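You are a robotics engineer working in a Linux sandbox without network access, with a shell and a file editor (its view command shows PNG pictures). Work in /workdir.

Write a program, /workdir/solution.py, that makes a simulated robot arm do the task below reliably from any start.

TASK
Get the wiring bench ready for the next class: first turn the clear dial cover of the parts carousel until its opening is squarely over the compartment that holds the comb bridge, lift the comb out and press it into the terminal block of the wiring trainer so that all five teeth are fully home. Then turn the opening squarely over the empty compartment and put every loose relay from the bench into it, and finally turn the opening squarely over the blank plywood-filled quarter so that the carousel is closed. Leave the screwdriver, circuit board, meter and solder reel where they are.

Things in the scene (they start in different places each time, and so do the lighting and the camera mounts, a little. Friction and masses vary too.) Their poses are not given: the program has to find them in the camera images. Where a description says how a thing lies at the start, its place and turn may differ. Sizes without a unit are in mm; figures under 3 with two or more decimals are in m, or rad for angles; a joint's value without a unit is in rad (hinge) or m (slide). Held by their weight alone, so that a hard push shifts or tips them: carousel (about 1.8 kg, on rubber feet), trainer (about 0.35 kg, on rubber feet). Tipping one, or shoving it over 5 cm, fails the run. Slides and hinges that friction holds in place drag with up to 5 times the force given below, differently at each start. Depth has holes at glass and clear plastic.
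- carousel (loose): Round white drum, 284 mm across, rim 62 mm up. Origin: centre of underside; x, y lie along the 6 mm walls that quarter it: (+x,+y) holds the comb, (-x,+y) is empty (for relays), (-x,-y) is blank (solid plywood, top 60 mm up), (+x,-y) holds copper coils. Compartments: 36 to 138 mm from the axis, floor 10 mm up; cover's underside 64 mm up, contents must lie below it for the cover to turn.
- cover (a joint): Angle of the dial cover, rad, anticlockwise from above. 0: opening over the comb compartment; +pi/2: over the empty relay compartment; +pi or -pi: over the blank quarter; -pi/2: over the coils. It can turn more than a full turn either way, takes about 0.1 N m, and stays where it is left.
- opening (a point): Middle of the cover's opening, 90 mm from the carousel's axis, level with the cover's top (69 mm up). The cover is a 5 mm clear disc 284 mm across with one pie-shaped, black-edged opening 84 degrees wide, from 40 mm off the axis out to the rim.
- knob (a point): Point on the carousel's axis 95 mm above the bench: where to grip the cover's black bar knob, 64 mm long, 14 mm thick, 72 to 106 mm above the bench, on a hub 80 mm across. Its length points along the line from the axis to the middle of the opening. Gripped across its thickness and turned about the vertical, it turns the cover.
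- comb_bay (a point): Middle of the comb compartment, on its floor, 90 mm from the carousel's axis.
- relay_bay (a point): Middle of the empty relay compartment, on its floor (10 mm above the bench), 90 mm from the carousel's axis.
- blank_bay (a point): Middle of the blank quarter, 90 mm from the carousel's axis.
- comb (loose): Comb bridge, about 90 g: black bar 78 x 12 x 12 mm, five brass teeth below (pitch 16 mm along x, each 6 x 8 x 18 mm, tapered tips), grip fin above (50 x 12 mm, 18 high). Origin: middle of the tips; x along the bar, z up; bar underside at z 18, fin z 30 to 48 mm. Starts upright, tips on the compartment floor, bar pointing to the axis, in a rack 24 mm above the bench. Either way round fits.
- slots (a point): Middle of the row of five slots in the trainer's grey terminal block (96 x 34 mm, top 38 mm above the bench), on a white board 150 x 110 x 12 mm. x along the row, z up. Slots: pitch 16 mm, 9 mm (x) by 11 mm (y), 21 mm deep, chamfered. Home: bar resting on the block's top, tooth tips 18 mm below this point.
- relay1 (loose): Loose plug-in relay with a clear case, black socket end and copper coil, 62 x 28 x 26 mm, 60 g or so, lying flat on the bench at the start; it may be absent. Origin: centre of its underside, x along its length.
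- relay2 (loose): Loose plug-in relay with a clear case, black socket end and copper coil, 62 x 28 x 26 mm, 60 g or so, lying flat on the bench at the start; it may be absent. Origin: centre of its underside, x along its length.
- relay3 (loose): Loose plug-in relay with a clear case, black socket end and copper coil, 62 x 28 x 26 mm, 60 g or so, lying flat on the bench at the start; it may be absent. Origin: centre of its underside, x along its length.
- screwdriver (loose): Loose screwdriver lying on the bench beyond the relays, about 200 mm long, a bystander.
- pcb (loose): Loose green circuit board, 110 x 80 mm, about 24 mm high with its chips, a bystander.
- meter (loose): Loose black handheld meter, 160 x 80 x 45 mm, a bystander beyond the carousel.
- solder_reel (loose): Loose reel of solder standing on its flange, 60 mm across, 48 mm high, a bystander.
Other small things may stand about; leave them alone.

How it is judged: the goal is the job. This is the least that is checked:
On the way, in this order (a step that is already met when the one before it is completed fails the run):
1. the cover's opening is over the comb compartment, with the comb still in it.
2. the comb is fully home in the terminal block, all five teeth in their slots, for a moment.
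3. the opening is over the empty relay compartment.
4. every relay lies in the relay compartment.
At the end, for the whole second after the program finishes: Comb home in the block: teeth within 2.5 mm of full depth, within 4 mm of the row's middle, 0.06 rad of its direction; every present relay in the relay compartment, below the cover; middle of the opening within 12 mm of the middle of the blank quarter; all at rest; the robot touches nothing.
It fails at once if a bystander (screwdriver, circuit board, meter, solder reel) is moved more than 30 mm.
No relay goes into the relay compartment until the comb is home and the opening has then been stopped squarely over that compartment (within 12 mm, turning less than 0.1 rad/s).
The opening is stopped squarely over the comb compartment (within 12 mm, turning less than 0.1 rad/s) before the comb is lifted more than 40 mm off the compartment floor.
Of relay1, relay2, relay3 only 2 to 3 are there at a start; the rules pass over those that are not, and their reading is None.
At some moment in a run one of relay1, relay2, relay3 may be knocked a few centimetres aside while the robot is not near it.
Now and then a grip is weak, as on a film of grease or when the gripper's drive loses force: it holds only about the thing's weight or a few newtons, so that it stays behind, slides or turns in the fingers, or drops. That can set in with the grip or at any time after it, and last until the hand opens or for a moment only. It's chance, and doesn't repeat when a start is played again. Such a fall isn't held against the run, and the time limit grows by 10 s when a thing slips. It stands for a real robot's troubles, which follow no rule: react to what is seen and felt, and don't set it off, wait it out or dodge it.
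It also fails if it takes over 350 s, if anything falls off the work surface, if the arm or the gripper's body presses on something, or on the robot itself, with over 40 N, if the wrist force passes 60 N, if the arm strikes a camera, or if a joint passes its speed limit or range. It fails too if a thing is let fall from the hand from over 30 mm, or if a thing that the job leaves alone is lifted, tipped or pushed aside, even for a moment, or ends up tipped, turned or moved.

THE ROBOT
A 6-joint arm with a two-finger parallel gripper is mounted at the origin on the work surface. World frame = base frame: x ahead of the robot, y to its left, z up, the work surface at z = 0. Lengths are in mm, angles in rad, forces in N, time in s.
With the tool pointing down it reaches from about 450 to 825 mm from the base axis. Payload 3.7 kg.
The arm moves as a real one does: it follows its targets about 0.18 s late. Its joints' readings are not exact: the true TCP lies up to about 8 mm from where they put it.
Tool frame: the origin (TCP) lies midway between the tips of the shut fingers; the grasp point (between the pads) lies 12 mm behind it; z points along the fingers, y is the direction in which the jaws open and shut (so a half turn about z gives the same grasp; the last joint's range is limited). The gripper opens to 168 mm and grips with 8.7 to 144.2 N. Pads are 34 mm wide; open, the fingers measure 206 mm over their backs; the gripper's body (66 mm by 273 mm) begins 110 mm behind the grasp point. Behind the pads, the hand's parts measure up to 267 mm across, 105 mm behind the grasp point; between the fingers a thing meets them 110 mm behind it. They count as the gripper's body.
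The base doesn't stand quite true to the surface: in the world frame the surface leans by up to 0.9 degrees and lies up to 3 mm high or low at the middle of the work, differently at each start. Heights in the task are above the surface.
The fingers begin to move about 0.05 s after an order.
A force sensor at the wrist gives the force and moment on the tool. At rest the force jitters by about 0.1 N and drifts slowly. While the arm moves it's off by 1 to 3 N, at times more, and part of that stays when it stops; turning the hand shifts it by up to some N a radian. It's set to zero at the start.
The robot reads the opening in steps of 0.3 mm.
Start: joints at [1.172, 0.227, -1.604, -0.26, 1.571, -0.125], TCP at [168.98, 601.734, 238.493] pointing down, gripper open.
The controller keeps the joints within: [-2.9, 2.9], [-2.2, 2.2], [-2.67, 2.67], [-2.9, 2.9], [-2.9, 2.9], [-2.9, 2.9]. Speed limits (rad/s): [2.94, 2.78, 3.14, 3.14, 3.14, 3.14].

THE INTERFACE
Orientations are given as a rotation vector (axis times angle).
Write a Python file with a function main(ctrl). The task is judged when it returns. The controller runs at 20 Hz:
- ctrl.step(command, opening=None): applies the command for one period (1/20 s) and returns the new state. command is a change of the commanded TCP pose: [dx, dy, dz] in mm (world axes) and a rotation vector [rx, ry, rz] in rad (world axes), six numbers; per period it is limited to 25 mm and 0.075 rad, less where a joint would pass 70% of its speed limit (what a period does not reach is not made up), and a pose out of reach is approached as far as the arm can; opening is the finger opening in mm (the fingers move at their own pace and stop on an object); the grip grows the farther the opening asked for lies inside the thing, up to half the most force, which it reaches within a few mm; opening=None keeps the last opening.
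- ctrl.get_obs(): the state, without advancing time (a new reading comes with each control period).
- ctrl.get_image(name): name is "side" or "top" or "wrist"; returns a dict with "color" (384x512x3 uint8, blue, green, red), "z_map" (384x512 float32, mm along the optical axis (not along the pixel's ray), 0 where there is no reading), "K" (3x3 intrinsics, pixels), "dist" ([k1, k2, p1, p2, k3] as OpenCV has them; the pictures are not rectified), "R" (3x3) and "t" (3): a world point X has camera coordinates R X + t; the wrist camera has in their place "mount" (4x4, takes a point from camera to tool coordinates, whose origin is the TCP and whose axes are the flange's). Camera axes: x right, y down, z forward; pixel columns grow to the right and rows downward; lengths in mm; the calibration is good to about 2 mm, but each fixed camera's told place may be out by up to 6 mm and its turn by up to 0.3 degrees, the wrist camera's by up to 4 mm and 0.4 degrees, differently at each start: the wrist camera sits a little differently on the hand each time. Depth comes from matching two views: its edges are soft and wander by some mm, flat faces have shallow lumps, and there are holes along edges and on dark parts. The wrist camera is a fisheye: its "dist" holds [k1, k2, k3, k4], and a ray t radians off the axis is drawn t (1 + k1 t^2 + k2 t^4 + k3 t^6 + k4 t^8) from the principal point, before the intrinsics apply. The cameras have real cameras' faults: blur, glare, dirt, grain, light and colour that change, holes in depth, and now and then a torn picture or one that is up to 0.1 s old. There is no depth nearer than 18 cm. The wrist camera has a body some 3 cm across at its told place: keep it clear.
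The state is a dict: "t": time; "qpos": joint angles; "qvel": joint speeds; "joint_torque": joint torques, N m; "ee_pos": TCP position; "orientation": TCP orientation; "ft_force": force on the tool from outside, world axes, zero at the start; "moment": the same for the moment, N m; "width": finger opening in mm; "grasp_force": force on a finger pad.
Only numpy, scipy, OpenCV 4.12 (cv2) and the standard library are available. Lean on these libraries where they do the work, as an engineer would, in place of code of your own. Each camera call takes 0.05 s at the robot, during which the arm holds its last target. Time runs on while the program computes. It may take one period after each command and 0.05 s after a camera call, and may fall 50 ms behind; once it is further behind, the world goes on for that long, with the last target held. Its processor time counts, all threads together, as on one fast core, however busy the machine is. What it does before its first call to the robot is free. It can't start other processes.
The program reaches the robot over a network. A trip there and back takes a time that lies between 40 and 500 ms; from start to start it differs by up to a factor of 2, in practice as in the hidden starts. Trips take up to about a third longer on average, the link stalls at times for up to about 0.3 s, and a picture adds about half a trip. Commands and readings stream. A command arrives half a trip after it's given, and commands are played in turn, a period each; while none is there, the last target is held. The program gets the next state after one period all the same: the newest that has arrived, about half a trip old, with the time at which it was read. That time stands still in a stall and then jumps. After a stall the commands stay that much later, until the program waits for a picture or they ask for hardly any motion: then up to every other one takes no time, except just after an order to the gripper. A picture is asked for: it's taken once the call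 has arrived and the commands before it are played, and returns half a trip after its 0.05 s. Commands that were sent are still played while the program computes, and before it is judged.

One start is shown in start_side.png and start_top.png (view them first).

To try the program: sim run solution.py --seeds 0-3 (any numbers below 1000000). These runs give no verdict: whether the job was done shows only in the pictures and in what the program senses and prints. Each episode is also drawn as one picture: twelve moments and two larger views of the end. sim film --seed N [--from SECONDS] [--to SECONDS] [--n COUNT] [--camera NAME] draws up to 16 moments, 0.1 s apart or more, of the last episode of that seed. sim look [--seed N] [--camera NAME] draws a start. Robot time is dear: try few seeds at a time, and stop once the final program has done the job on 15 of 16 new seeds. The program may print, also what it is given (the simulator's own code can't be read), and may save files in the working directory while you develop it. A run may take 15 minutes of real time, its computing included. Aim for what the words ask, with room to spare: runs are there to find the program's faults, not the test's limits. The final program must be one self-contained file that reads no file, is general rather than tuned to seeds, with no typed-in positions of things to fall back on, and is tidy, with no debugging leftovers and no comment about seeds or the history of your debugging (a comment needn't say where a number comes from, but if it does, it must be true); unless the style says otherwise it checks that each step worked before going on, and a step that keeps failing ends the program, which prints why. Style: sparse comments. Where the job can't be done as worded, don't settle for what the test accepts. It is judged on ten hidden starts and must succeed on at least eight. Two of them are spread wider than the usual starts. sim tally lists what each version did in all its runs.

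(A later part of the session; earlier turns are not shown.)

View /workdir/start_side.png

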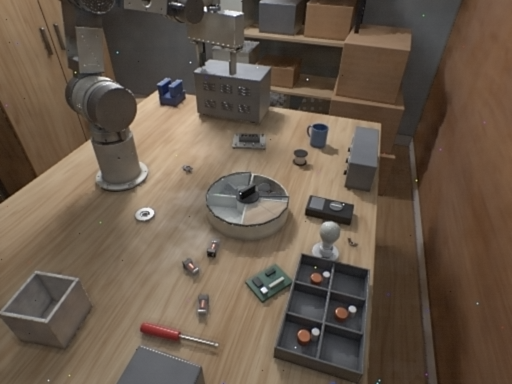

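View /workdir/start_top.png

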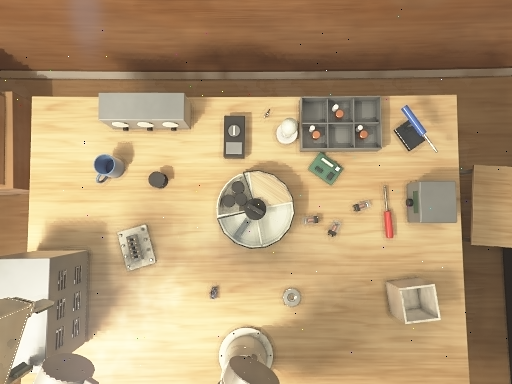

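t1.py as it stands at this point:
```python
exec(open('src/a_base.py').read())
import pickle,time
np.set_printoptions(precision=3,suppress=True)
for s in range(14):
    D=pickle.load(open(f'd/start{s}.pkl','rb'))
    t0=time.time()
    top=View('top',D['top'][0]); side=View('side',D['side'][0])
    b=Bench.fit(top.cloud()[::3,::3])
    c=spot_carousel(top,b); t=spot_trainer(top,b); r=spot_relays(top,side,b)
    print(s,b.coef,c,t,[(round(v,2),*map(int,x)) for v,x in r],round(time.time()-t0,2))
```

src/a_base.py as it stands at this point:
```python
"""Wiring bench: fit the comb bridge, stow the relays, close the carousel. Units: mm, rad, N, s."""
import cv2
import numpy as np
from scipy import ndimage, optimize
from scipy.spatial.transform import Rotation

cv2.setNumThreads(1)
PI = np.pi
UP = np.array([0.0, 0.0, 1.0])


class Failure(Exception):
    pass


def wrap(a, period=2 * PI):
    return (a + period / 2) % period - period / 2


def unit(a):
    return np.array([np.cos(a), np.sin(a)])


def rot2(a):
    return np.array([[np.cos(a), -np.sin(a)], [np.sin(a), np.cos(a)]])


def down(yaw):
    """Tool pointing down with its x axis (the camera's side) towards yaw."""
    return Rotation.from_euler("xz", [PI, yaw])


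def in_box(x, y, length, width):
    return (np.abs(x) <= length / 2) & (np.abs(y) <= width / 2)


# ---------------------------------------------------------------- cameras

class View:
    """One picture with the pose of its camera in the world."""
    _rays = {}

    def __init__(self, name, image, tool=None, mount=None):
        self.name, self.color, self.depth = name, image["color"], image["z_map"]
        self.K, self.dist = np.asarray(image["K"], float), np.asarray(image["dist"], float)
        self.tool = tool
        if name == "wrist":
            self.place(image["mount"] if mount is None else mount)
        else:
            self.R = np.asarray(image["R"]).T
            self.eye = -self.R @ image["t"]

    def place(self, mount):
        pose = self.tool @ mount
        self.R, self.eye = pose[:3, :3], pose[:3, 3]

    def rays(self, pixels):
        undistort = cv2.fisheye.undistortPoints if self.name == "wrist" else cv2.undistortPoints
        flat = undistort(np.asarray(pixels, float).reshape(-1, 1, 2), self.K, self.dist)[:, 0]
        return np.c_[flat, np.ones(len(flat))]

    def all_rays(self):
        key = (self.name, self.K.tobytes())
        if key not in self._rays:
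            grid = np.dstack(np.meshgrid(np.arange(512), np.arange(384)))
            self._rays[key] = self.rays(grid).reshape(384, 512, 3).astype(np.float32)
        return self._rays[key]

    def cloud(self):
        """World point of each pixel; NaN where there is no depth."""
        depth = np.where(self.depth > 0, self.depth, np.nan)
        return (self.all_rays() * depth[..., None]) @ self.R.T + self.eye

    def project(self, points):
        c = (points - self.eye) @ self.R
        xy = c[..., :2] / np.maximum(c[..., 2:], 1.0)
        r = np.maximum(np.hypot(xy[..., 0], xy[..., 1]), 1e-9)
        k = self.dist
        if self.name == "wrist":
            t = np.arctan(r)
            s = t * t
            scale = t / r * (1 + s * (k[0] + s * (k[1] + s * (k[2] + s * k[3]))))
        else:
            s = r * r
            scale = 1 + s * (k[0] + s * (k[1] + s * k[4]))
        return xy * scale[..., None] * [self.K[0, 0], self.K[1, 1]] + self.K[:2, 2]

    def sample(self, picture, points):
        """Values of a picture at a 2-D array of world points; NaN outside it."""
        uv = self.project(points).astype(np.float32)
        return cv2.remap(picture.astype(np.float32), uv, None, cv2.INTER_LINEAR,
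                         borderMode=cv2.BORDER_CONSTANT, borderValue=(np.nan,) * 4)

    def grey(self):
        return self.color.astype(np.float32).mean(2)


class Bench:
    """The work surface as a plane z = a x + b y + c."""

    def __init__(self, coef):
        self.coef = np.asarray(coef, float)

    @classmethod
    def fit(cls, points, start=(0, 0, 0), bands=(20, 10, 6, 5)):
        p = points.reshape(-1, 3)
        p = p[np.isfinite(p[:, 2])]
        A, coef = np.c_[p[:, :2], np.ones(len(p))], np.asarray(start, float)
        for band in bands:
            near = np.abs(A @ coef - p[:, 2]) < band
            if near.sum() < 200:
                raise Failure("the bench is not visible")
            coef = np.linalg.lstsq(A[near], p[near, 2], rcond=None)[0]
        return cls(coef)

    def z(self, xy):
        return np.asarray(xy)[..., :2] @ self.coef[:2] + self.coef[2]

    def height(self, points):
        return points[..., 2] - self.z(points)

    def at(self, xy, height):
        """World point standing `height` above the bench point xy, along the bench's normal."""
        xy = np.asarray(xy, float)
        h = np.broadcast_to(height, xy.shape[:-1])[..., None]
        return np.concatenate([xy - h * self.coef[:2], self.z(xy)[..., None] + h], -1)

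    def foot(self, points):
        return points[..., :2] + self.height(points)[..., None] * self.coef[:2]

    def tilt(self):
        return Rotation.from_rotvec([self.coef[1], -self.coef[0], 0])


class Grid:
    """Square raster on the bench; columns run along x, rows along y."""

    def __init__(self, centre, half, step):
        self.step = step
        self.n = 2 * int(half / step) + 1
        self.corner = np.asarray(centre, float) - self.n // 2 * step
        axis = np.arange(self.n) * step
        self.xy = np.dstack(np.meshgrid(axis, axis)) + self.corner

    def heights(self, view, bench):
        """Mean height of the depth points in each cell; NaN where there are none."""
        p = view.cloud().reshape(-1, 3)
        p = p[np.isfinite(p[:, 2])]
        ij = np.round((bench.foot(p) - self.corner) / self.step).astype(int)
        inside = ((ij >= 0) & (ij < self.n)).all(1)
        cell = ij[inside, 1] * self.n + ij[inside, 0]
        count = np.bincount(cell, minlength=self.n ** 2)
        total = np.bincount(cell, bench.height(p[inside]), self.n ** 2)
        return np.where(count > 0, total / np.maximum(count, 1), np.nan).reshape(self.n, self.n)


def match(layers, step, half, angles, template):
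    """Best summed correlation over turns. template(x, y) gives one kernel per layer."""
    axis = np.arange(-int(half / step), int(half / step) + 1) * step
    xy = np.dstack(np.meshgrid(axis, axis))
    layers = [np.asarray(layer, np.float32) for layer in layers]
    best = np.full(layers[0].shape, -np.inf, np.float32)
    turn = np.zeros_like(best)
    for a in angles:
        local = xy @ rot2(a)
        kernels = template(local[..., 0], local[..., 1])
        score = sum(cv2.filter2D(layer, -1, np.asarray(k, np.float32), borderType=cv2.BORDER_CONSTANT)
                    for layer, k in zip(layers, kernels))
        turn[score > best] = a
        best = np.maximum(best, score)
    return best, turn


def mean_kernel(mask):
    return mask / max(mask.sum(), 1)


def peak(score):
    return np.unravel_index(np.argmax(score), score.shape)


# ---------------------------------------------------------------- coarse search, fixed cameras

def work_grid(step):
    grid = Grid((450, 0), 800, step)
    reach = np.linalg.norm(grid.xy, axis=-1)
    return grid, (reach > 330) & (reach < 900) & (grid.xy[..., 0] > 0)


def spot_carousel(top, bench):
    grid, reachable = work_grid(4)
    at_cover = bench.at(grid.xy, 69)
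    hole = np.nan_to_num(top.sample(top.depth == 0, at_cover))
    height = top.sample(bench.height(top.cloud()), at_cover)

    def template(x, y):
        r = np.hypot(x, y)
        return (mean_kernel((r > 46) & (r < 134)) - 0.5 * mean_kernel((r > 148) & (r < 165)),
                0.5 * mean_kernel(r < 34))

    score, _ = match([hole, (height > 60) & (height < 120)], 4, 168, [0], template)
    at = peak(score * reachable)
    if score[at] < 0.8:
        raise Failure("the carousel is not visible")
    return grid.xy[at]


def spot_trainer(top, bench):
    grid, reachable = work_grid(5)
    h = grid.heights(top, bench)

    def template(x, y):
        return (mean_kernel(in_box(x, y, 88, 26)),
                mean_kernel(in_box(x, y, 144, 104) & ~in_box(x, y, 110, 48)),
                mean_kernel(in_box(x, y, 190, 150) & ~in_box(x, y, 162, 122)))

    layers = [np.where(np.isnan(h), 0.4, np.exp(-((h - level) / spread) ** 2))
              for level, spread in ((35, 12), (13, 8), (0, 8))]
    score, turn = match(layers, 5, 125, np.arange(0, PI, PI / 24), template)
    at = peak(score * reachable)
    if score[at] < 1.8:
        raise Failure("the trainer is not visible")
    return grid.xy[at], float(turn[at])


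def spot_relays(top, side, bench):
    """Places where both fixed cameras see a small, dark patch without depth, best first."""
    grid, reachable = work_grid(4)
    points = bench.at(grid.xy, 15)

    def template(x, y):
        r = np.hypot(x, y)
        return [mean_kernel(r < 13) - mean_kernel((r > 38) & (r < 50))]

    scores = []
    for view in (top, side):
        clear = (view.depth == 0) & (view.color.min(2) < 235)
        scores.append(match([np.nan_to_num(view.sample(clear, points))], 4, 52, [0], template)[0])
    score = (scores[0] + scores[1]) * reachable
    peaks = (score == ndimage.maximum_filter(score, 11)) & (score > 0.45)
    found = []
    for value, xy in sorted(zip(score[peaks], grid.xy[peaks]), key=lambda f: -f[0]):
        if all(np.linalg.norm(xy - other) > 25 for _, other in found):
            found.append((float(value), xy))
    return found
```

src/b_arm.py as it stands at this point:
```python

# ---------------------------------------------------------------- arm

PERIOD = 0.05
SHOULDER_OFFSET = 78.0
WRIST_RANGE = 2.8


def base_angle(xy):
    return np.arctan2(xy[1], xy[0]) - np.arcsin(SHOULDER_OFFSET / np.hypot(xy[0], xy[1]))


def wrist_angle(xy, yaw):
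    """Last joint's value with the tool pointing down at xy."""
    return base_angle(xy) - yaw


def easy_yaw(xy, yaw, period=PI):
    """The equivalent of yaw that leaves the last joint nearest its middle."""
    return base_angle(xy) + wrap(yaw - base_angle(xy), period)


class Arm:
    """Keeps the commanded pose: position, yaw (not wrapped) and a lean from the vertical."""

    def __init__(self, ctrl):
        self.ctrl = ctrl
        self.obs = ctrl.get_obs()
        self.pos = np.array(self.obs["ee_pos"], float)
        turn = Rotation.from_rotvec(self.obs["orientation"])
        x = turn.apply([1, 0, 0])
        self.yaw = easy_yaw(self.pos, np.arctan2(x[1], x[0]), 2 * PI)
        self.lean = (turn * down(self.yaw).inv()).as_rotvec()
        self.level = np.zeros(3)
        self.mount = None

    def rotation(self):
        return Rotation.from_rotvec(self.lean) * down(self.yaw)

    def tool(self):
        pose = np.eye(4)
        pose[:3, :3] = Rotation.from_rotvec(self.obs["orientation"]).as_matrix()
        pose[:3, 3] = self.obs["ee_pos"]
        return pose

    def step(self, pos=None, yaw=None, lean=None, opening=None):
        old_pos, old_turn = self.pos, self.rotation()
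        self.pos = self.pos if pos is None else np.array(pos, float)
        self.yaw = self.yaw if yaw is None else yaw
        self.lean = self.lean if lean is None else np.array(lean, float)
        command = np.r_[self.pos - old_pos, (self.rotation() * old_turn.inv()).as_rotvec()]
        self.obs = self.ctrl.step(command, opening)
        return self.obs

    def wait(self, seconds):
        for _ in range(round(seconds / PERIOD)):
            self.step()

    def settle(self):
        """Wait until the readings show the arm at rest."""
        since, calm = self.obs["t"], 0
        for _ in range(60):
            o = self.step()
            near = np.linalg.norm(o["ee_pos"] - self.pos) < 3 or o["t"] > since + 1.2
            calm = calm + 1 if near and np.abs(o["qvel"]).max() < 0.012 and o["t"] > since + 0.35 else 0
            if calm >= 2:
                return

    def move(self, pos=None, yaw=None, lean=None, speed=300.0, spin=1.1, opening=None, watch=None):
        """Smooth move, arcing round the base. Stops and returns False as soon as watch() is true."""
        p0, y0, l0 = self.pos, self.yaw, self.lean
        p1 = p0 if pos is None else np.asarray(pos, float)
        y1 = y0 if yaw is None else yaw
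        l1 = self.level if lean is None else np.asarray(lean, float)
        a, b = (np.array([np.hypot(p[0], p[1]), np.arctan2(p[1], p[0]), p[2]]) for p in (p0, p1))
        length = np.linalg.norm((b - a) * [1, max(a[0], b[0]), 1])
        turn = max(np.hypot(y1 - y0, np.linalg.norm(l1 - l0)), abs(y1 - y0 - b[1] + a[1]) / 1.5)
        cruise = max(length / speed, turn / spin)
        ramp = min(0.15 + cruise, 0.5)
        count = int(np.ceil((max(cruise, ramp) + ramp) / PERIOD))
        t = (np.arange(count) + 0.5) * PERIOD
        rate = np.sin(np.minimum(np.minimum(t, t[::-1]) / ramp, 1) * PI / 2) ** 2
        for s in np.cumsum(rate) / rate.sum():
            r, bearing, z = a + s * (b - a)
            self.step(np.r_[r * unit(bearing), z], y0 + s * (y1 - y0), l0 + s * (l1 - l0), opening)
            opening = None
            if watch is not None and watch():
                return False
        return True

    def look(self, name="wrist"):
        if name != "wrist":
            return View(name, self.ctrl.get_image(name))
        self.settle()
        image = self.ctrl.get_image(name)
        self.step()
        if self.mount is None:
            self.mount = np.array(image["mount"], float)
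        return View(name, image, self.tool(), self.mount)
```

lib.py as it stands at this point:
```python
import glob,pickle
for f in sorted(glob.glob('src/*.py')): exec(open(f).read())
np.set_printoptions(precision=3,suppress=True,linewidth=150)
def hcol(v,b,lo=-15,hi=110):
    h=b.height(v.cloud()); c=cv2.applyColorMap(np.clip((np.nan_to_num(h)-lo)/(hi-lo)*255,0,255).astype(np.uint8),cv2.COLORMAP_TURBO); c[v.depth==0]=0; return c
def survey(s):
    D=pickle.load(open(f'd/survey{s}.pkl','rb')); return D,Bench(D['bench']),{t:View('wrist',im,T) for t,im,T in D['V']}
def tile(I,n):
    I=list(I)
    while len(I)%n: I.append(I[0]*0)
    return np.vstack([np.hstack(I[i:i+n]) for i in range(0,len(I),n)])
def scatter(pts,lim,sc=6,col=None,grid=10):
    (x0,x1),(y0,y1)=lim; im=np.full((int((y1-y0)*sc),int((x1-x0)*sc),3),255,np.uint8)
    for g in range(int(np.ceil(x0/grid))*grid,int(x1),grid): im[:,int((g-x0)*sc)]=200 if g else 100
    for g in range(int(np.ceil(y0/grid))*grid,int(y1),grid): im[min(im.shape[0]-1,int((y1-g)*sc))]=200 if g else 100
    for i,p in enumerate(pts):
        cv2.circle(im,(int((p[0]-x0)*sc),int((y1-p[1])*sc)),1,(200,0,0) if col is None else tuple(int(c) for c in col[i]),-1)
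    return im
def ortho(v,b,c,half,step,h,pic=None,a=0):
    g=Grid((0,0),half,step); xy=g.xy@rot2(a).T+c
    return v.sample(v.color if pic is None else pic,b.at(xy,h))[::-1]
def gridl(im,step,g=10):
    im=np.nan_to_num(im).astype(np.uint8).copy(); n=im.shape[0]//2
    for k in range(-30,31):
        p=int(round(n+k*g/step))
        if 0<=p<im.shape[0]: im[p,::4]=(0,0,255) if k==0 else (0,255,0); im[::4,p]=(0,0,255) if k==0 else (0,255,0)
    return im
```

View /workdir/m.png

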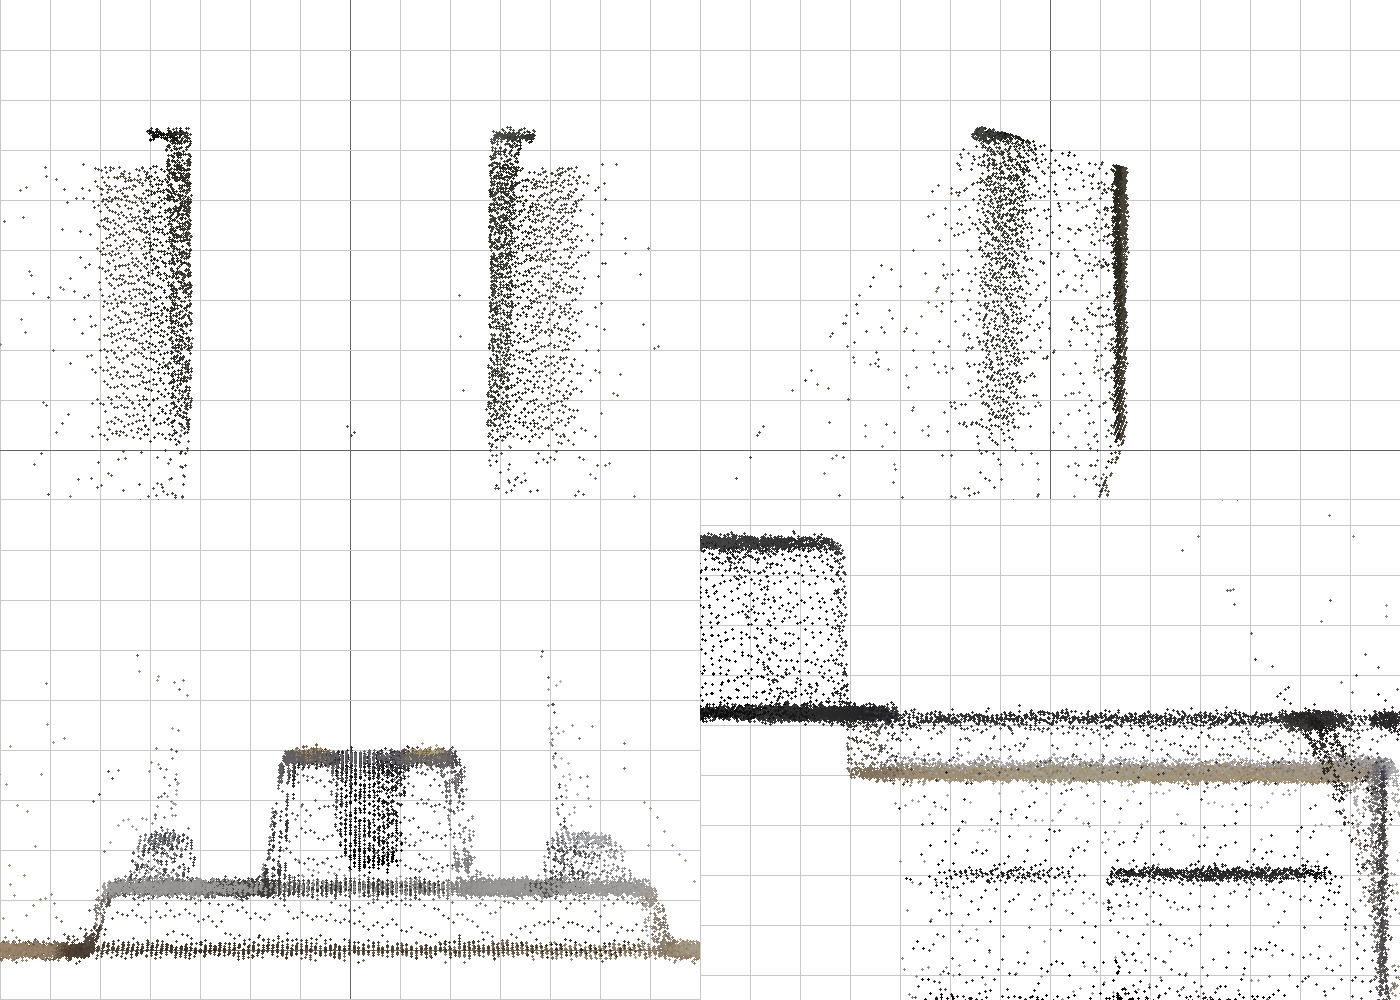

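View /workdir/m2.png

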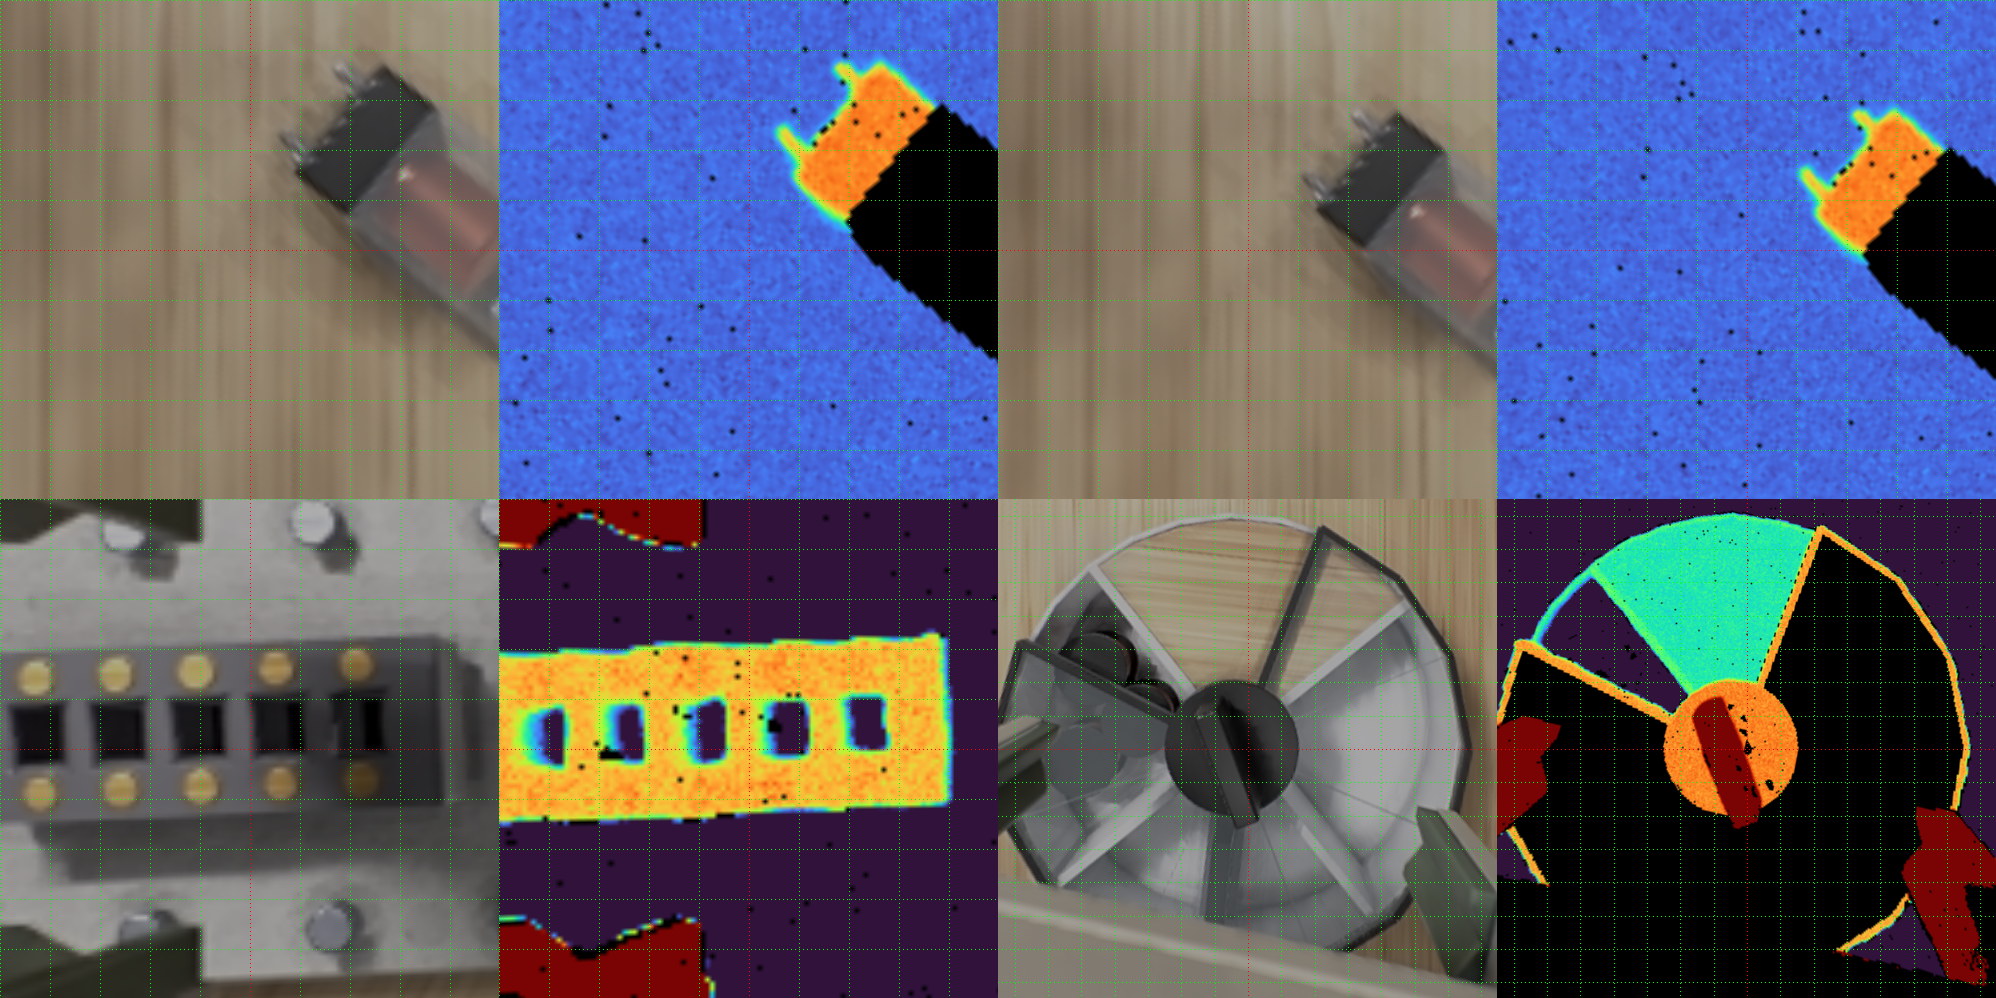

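```bash
cd /workdir; cat > lay.py <<'E'
import numpy as np,sys
from scipy.optimize import minimize
def rect(c,a,L,W):
    R=np.array([[np.cos(a),-np.sin(a)],[np.sin(a),np.cos(a)]]); return c+np.array([[1,1],[-1,1],[-1,-1],[1,-1]])*[L/2,W/2]@R.T
def sep(A,B):
    best=-1e9
    for P,Q in((A,B),(B,A)):
        for i in range(4):
            e=P[(i+1)%4]-P[i]; n=np.array([e[1],-e[0]])/np.hypot(*e); best=max(best,((Q-P[i])@n).min())
    return best
def walls(P):
    a=np.radians(42); o=[]
    for p in P: o+=[p[0]*np.sin(a)-p[1]*np.cos(a)-1,p[0]*np.sin(a)+p[1]*np.cos(a)-1,136-np.hypot(*p)]
    d=1e9
    for i in range(4):
        e=P[(i+1)%4]-P[i]; t=np.clip(-P[i]@e/(e@e),0,1); d=min(d,np.hypot(*(P[i]+t*e)))
    return o+[d-40]
OPEN=33
def cons(x):
    o=[];R=[]
    for i in range(3):
        u,v,a,g=x[4*i:4*i+4]; c=np.array([u,v]); a=a/50
        r=rect(c,a,62,28); f=rect(c+g*np.array([np.cos(a),np.sin(a)]),a,34,OPEN+38)
        o+=walls(r)+walls(f)
        for q in R: o+=[sep(q,r)+X,sep(q,f)+X]
        R.append(r)
    return np.array(o)-x[-1]
X=0
G=float(sys.argv[1])
rng=np.random.default_rng(0);res=[]
for k in range(60):
    x=np.r_[np.concatenate([[rng.uniform(60,120),rng.uniform(-50,50),rng.uniform(-80,80),0] for i in range(3)]),-20]
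    r=minimize(lambda x:-x[-1],x,method='SLSQP',constraints={'type':'ineq','fun':cons},bounds=[(None,None),(None,None),(None,None),(-G,G)]*3+[(None,None)],options={'maxiter':60})
    res.append((r.x[-1]+cons(r.x).min(),r.x))
res.sort(key=lambda r:-r[0])
for m,x in res[:5]: print(G,round(m,1),(x[:12].reshape(3,4)*[1,1,180/np.pi/50,1]).round(1).tolist())
E
for g in 0.1 8 14 22; do OMP_NUM_THREADS=1 python3 lay.py $g > l$g.txt & done; wait; cat l0.1.txt l8.txt l14.txt l22.txt
```

```text
0.1 -1.8 [[90.1, 40.5, -48.0, -0.1], [69.9, -3.2, 36.8, 0.1], [96.8, -37.7, -50.4, -0.1]]
0.1 -2.4 [[93.5, -40.8, 15.1, -0.1], [93.5, 40.8, -15.1, -0.1], [75.8, -1.5, 105.1, -0.1]]
0.1 -2.4 [[93.5, -40.8, 15.1, -0.1], [93.5, 40.8, -15.1, -0.1], [75.8, 1.5, 74.9, 0.1]]
0.1 -2.5 [[98.2, 37.8, 10.2, 0.1], [69.1, -5.3, 34.9, -0.1], [97.1, -38.7, -50.9, -0.1]]
0.1 -2.9 [[91.6, -39.8, 32.6, -0.1], [71.1, 0.2, -24.1, -0.1], [91.7, 39.9, -81.3, 0.1]]
8.0 -0.2 [[92.4, 38.6, -41.8, -8.0], [68.4, 0.0, 48.2, 8.0], [95.4, -37.0, -41.8, -8.0]]
8.0 -1.1 [[97.8, 39.1, 21.8, 8.0], [72.9, -1.5, 24.7, -8.0], [97.0, -38.8, -65.3, -8.0]]
8.0 -1.1 [[93.7, -38.4, 13.3, 0.0], [94.2, 39.6, -32.4, -8.0], [71.3, 2.1, 57.6, 8.0]]
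8.0 -1.3 [[69.7, -0.0, 0.0, 0.0], [97.4, 38.8, 25.7, 8.0], [97.4, -38.8, -25.7, 8.0]]
8.0 -1.4 [[93.9, 40.1, -34.7, -8.0], [94.3, -40.1, 32.3, -8.0], [70.2, 2.5, 9.6, -8.0]]
14.0 0.4 [[95.6, -35.7, 14.1, -2.6], [93.7, 37.6, -34.9, -9.0], [66.3, 1.4, 55.1, 14.0]]
14.0 0.4 [[94.7, 36.9, -34.9, -10.2], [95.6, -35.7, 14.1, -2.6], [66.3, 1.4, 55.1, 14.0]]
14.0 0.3 [[93.7, -37.7, 34.8, -9.0], [96.5, 35.5, -21.7, -6.5], [66.2, -1.5, 124.8, -14.0]]
14.0 -0.2 [[97.5, 37.8, 21.2, 8.0], [74.0, -1.1, 21.2, -11.8], [95.8, -40.7, -69.2, -13.8]]
14.0 -0.3 [[94.1, 38.6, -34.9, -9.2], [66.4, 3.4, 55.1, 12.2], [96.8, -36.3, -61.7, -6.2]]
22.0 0.4 [[95.6, -35.7, 14.1, -2.6], [97.7, 34.8, -34.9, -13.9], [66.3, 1.4, 55.1, 14.0]]
22.0 0.3 [[93.7, -37.7, 34.3, -8.8], [94.9, 36.0, -17.9, -3.3], [62.2, 5.2, 124.3, -21.8]]
22.0 0.3 [[99.4, 33.8, -34.6, -15.8], [97.0, -37.6, -21.2, 10.0], [66.2, 1.7, 55.4, 14.0]]
22.0 -0.2 [[97.2, 38.4, -158.4, -10.0], [78.0, 0.6, 21.6, -16.0], [95.8, -40.6, -68.6, -13.8]]
22.0 -0.3 [[97.8, 36.6, 19.9, 5.0], [73.7, -1.6, 19.9, -12.0], [95.7, -41.2, -70.1, -14.0]]
```

```bash
cd /workdir; sed -e 's/for q in R: o+=\[sep(q,r)+X,sep(q,f)+X\]/for q in R: o+=[sep(q,r)]+([sep(q,f)+2] if i<MODE else [])/' -e 's/^X=0/MODE=int(sys.argv[2])/' lay.py > lay2.py; for a in "0.1 1" "0.1 2" "8 1" "8 2"; do OMP_NUM_THREADS=1 python3 lay2.py $a > "l$a.txt" & done; wait; tail "l0.1 1.txt" "l0.1 2.txt" "l8 1.txt" "l8 2.txt"; rm l[0-9]*.txt
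```

```text
==> l0.1 1.txt <==
0.1 2.5 [[73.5, -0.0, 0.0, 0.0], [94.1, 32.5, -9.4, 0.1], [94.1, -32.5, 9.4, 0.1]]
0.1 2.5 [[73.5, -0.1, 0.2, 0.0], [94.1, 32.5, -9.4, 0.1], [94.1, -32.5, 9.4, 0.1]]
0.1 2.5 [[94.1, 32.5, -9.4, 0.1], [73.5, -0.0, 0.0, 0.0], [94.1, -32.5, 9.4, 0.1]]
0.1 2.4 [[80.1, -4.0, 9.4, 0.0], [94.1, -32.5, 9.4, 0.1], [96.2, 29.5, 9.4, 0.1]]
0.1 2.4 [[96.2, -29.5, -9.4, 0.1], [79.3, 4.1, -9.4, 0.0], [94.1, 32.5, -9.4, 0.1]]

==> l0.1 2.txt <==
0.1 2.4 [[94.1, 32.5, -9.4, 0.1], [96.2, -29.5, -9.4, 0.1], [99.7, 0.8, -9.4, 0.1]]
0.1 1.4 [[90.9, -32.9, 26.7, -0.1], [92.5, 34.7, -14.4, 0.1], [74.2, -8.4, 26.7, 0.1]]
0.1 1.4 [[90.2, -32.8, 32.0, -0.1], [92.9, 34.7, -14.0, -0.1], [72.7, -9.1, 32.0, 0.1]]
0.1 1.1 [[91.7, 34.0, -21.3, -0.1], [72.4, -10.1, 31.0, -0.1], [90.4, -33.2, 31.0, -0.1]]
0.1 0.3 [[73.2, -12.6, 15.1, 0.0], [95.2, 35.9, 42.9, 0.1], [92.8, -36.6, 15.1, -0.1]]

==> l8 1.txt <==
8.0 3.3 [[93.2, 0.0, 0.0, 0.0], [93.7, 31.3, 0.0, 4.0], [93.7, -31.3, 0.0, 3.9]]
8.0 3.3 [[92.9, 31.3, 0.1, 4.8], [74.6, -0.0, 0.1, 0.1], [91.0, -31.3, 0.1, 6.6]]
8.0 3.3 [[74.4, 0.0, -0.0, 0.0], [89.6, 31.3, -0.0, 8.0], [93.4, -31.3, -0.0, 4.2]]
8.0 3.3 [[93.6, -31.3, 0.1, 4.0], [74.7, -0.0, 0.1, 1.5], [89.7, 31.3, 0.1, 8.0]]
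8.0 3.3 [[93.7, -31.3, 0.0, 3.9], [80.1, -0.0, 0.0, 0.0], [93.7, 31.3, 0.0, 3.9]]

==> l8 2.txt <==
8.0 3.3 [[93.9, 31.5, 3.5, 5.1], [92.5, -31.4, 3.4, 3.8], [74.5, -1.1, 3.4, 8.0]]
8.0 3.0 [[95.0, 32.4, 13.6, 8.0], [94.0, -31.7, 13.8, -1.7], [77.1, -3.9, 13.8, 8.0]]
8.0 2.6 [[93.1, 33.7, -32.4, -8.0], [70.5, -11.7, 38.6, 8.0], [92.0, -33.7, 38.6, -8.0]]
8.0 2.6 [[92.0, -33.7, 38.6, -8.0], [93.1, 33.7, -32.4, -8.0], [70.5, -11.7, 38.6, 8.0]]
8.0 2.6 [[92.0, -33.7, 38.6, -8.0], [93.1, 33.7, -32.4, -8.0], [70.5, -11.7, 38.6, 8.0]]
```

```bash
cd /workdir; python3 - <<'E'
s=open('src/a_base.py').read()
s=s.replace('''    def __init__(self, name, image, tool=None, mount=None):''','''    def __init__(self, name, image, tool=None, mount=None, width=None):''')
s=s.replace('''        self.tool = tool
''','''        self.tool, self.width = tool, width
''')
s=s.replace('''    def grey(self):
        return self.color.astype(np.float32).mean(2)
''','''    def unhidden(self):
        """Pixels of a wrist picture that the hand does not cover."""
        mask = np.ones(self.depth.shape, np.uint8)
        mask[HAND_ROW:] = 0
        for side in (-1, 1):
            corners = np.array([[x, side * (self.width / 2 + y), z] for x in (-20, 20)
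                                for y in (-3, FINGER + 4) for z in (4, -40, -80, -110)])
            uv = self.project(corners @ self.tool[:3, :3].T + self.tool[:3, 3])
            cv2.fillConvexPoly(mask, cv2.convexHull(np.round(uv).astype(np.int32)), 0)
        return mask > 0

    def holes(self):
        """1 where depth is missing, 0 where it is not, NaN behind the hand."""
        holes = cv2.medianBlur((self.depth == 0).astype(np.uint8), 3)
        return np.where(self.unhidden(), holes, np.nan)

    def warmth(self):
        """Red against blue, nearly the same in light and shade."""
        colour = self.color.astype(np.float32)
        return (colour[..., 2] - colour[..., 0]) / (colour.sum(2) + 30)
''')
s=s.replace('''UP = np.array([0.0, 0.0, 1.0])
''','''UP = np.array([0.0, 0.0, 1.0])
FINGER, PAD = 19.0, 34.0  # a finger's thickness and width
HAND_ROW = 275  # the gripper's body fills the wrist picture below this row
''')
s=s.replace('''    def z(self, xy):''','''    def seen_in(self, view):
        """The same surface as a wrist picture shows it, which takes up the arm's errors there."""
        p = view.cloud()[::3, ::3]
        counts, edges = np.histogram(np.nan_to_num(self.height(p), nan=99), 15, (-30, 30))
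        return Bench.fit(p, self.coef + [0, 0, edges[np.argmax(counts)] + 2], (8, 4, 2.5))

    def z(self, xy):''')
s=s.replace('''        p = view.cloud().reshape(-1, 3)
        p = p[np.isfinite(p[:, 2])]
        ij''','''        p = view.cloud()
        p = p[np.isfinite(p[..., 2]) & (view.name != "wrist" or view.unhidden())]
        ij''')
open('src/a_base.py','w').write(s)
s=open('src/b_arm.py').read()
s=s.replace("self.tool(), self.mount)","self.tool(), self.mount, self.obs[\"width\"])")
open('src/b_arm.py','w').write(s)
s=open('lib.py').read()
s=s.replace("View('wrist',im,T)","View('wrist',im,T,None,60 if t[:2]=='tr' else 168)")
open('lib.py','w').write(s)
E
cat > src/a_fine.py <<'E'

# ---------------------------------------------------------------- fine measurement, wrist camera

SCREWS = np.array([[16.0 * i, y] for i in range(-2, 3) for y in (-11.5, 11.5)])


def near_level(h, level, spread, unknown=0.4):
    return np.where(np.isnan(h), unknown, np.exp(-((h - level) / spread) ** 2))


def measure_slots(view, bench, xy, angle):
    """Middle and direction of the slot row from the ten brass screws beside it, or None."""
    grid = Grid(xy, 110, 2.5)
    h = grid.heights(view, bench)

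    def template(x, y):
        return mean_kernel(in_box(x, y, 94, 32)), mean_kernel(in_box(x, y, 124, 62) & ~in_box(x, y, 102, 40))

    score, turn = match([near_level(h, 38, 6), near_level(h, 12, 6)], 2.5, 72,
                        angle + np.arange(-0.4, 0.41, 0.04), template)
    at = peak(score)
    if score[at] < 1.1:
        return None
    xy, angle = grid.xy[at], float(turn[at])
    warmth = np.where(view.unhidden(), view.warmth(), np.nan)
    patch = Grid((0, 0), 5.2, 0.4).xy.reshape(-1, 2)
    patch = patch[np.linalg.norm(patch, axis=1) < 5.2]
    for _ in range(4):
        around = (SCREWS @ rot2(angle).T + xy)[:, None] + patch
        value = view.sample(warmth, bench.at(around, 39))
        low, high = np.percentile(value, [20, 90], axis=1)
        good = np.nan_to_num(high - low) > 0.04
        if good.sum() < 6:
            return None
        weight = np.clip((value - low[:, None])[good] / (high - low)[good, None] - 0.3, 0, 0.4)
        seen = (around[good] * weight[..., None]).sum(1) / weight.sum(1)[:, None]
        fit = optimize.least_squares(lambda p: (SCREWS[good] @ rot2(p[2]).T + p[:2] - seen).ravel(),
                                     np.r_[xy, angle], loss="soft_l1", f_scale=0.3)
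        xy, angle = fit.x[:2], fit.x[2]
    return (xy, angle) if np.median(np.abs(fit.fun)) < 0.5 else None


def calibrate_mount(mount, sightings):
    """Correct the camera's place and tilt on the hand so that views from several turns of the
    last joint agree. A sighting is (tool pose, a fixed point, the bench's normal)."""
    def correction(p):
        fix = np.eye(4)
        fix[:3, :3] = Rotation.from_rotvec([p[0], p[1], 0]).as_matrix()
        fix[:2, 3] = p[2:]
        return fix

    def disagreement(p):
        rows = []
        for tool, point, normal in sightings:
            fix = tool @ correction(p) @ np.linalg.inv(tool)
            rows.append(np.r_[fix[:3, :3] @ point + fix[:3, 3], 300 * fix[:3, :3] @ normal])
        return (np.array(rows) - np.mean(rows, 0)).ravel()

    fit = optimize.least_squares(disagreement, np.zeros(4))
    return correction(fit.x) @ mount, np.abs(fit.fun).max()


def ring(centre, radii, count):
    """Points on a polar raster: one row per direction."""
    angles = np.arange(count) * 2 * PI / count
    return angles, centre + unit(angles).T[:, None] * np.asarray(radii)[:, None]


def ring_mean(values):
    known = np.isfinite(values)
    return np.where(known.sum(1) > 3, np.nansum(values, 1) / np.maximum(known.sum(1), 1), np.nan)


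def window(profile, degrees):
    return ndimage.uniform_filter1d(profile, int(degrees * len(profile) / 360) | 1, mode="wrap")


def measure_dial(view, bench, xy):
    """Carousel's axis, direction of the cover's opening and of the blank quarter, or None."""
    holes, height = view.holes(), bench.height(view.cloud())
    grid = Grid(xy, 130, 2)
    points = bench.at(grid.xy, 71)

    def template(x, y):
        r = np.hypot(x, y)
        return mean_kernel((r > 41) & (r < 56)) - 0.5 * mean_kernel(r < 39), mean_kernel(r < 39)

    score, _ = match([np.nan_to_num(view.sample(holes, points)), view.sample(height, points) > 66],
                     2, 58, [0], template)
    at = peak(score)
    if score[at] < 0.9:
        return None
    xy, radii = grid.xy[at], np.arange(32, 50, 0.25)
    for _ in range(2):
        angles, polar = ring(xy, radii, 120)
        clear = view.sample(holes, bench.at(polar, 71)) > 0.5
        rays = clear[:, -12:].all(1) & ~clear.all(1)
        if rays.sum() < 30:
            return None
        edge = polar[rays, len(radii) - 1 - np.argmin(clear[rays, ::-1], 1)]
        xy = optimize.least_squares(lambda p: np.linalg.norm(edge - p[:2], axis=1) - p[2], np.r_[xy, 40],
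                                    loss="cauchy", f_scale=0.6).x[:2]

    angles, polar = ring(xy, np.arange(62, 126, 2), 720)
    solid = 0.5 - ring_mean(view.sample(holes, bench.at(polar, 70)))
    solid = np.nan_to_num(solid)
    k = np.argmax(window(solid, 90))
    if window(solid, 70)[k] < 0.15:
        return None
    solid = np.roll(solid, 360 - k) + 0.5
    opening = angles[k] + (solid[420:480].sum() - solid[241:301].sum()) / 2 * angles[1]

    # The plywood tells the quarters apart; the white tops of the walls fix the angle.
    points = bench.at(polar, 61.5)
    shown = view.unhidden() & ~(height > 66)
    warmth = ring_mean(view.sample(np.where(shown, view.warmth(), np.nan), points))
    k = np.argmax(window(np.nan_to_num(warmth - np.nanpercentile(warmth, 87) / 2 - np.nanmedian(warmth) / 2), 86))
    turns = angles[k] + np.radians(np.arange(-7, 7.1, 0.25))
    white = np.where(shown, np.log(view.color[..., 0] + 10.0), np.nan)
    along = np.arange(52, 130, 2)
    ridge = np.zeros(len(turns))
    for wall in PI / 4 + np.arange(4) * PI / 2:
        middle, left, right = (
            view.sample(white, bench.at(xy + unit(turns + wall).T[:, None] * along[:, None]
                                        + unit(turns + wall + PI / 2).T[:, None] * offset, 62))
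            for offset in (np.array(0.0), 4.5, -4.5))
        ridge += np.nan_to_num(np.clip(middle - np.maximum(left, right), 0, 0.2)).mean(1)
    blank = turns[np.argmax(ndimage.gaussian_filter1d(ridge, 3))]
    return xy, wrap(opening), wrap(blank)
E
cat > t2.py <<'E'
exec(open('lib.py').read())
import time
I=[]
for s in (9,10,11):
    D,b,V=survey(s); S=[]
    for k in('tr0','tr1'):
        v=V[k]; t0=time.time(); bb=b.seen_in(v); r=measure_slots(v,bb,*D['t']); print(s,k,r,time.time()-t0)
        if r: S.append((v.tool,bb.at(r[0],38),bb.tilt().apply(UP)))
    m=D['V'][0][1]['mount']
    if len(S)==2:
        m2,res=calibrate_mount(m,S); print(m2[:3,3]-m[:3,3],res); m=m2
    for k in('c_hi','c0','c1','c2'):
        v=V[k]; v.place(m); t0=time.time(); bb=b.seen_in(v); r=measure_dial(v,bb,D['c']); print(s,k,r[0],np.degrees(r[1:]),bb.coef[:2]*1000,time.time()-t0)
        im=v.color.copy(); im[~v.unhidden()]//=2
        for a,h,c in [(r[1]+np.radians(42*j),71,(0,0,255)) for j in(-1,1)]+[(r[2]+PI/4+j*PI/2,62,(0,255,0) if j in(0,3) else (255,0,0)) for j in range(4)]:
            for p in v.project(bb.at(r[0]+unit(a)*np.arange(40,142,8)[:,None],h)): cv2.circle(im,tuple(np.round(p).astype(int)),1,c,-1)
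        I.append(im)
cv2.imwrite('m.png',tile(I,4))
E
python3 t2.py
```

View /workdir/m.png

```text
9 tr0 (array([434.878, 394.698]), np.float64(0.9101049317764449)) 0.5898852348327637
9 tr1 (array([433.148, 398.198]), np.float64(0.9091930461067308)) 0.5548653602600098
[-0.05  -2.144  0.258] 0.21046965315458976
9 c_hi [611.012  -9.856] [ -22.191 -123.5  ] [-20.988   2.889] 0.14662647247314453
9 c0 [611.49  -10.071] [ -22.754 -123.25 ] [-21.736   3.066] 0.1542506217956543
9 c1 [611.212  -9.995] [ -21.983 -123.5  ] [-20.916   2.939] 0.15502262115478516
9 c2 [611.47  -10.123] [ -22.401 -123.25 ] [-21.183   2.395] 0.15404391288757324
10 tr0 (array([484.517, 358.38 ]), np.float64(0.5677465326446451)) 0.6267790794372559
10 tr1 (array([487.318, 354.3  ]), np.float64(0.5668593321943857)) 0.5287559032440186
[ 2.032  1.346 -0.18 ] 0.32159488923254287
10 c_hi [463.344 -20.17 ] [110.838  83.75 ] [-19.696  14.989] 0.11853671073913574
10 c0 [463.06 -20.41] [110.777  83.75 ] [-21.026  15.516] 0.11943316459655762
10 c1 [463.296 -20.56 ] [111.438 105.5  ] [-20.042  15.036] 0.09553861618041992
10 c2 [463.336 -20.77 ] [110.655  83.75 ] [-20.656  13.788] 0.0992279052734375
11 tr0 (array([404.286, 221.434]), np.float64(0.3213747635480121)) 0.541520357131958
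11 tr1 (array([410.978, 223.359]), np.float64(0.32341900701897885)) 0.5067658424377441
[ 2.827 -1.01  -0.309] 0.36565584624595715
11 c_hi [524.169 -72.378] [-173.056   55.5  ] [-2.994  5.139] 0.15888714790344238
11 c0 [523.41  -72.586] [-172.821   55.25 ] [-4.671  5.849] 0.14082074165344238
11 c1 [523.997 -72.745] [-173.376   55.25 ] [-2.987  5.089] 0.1446835994720459
11 c2 [523.452 -73.232] [-172.635   55.25 ] [-3.754  3.627] 0.13045787811279297
```

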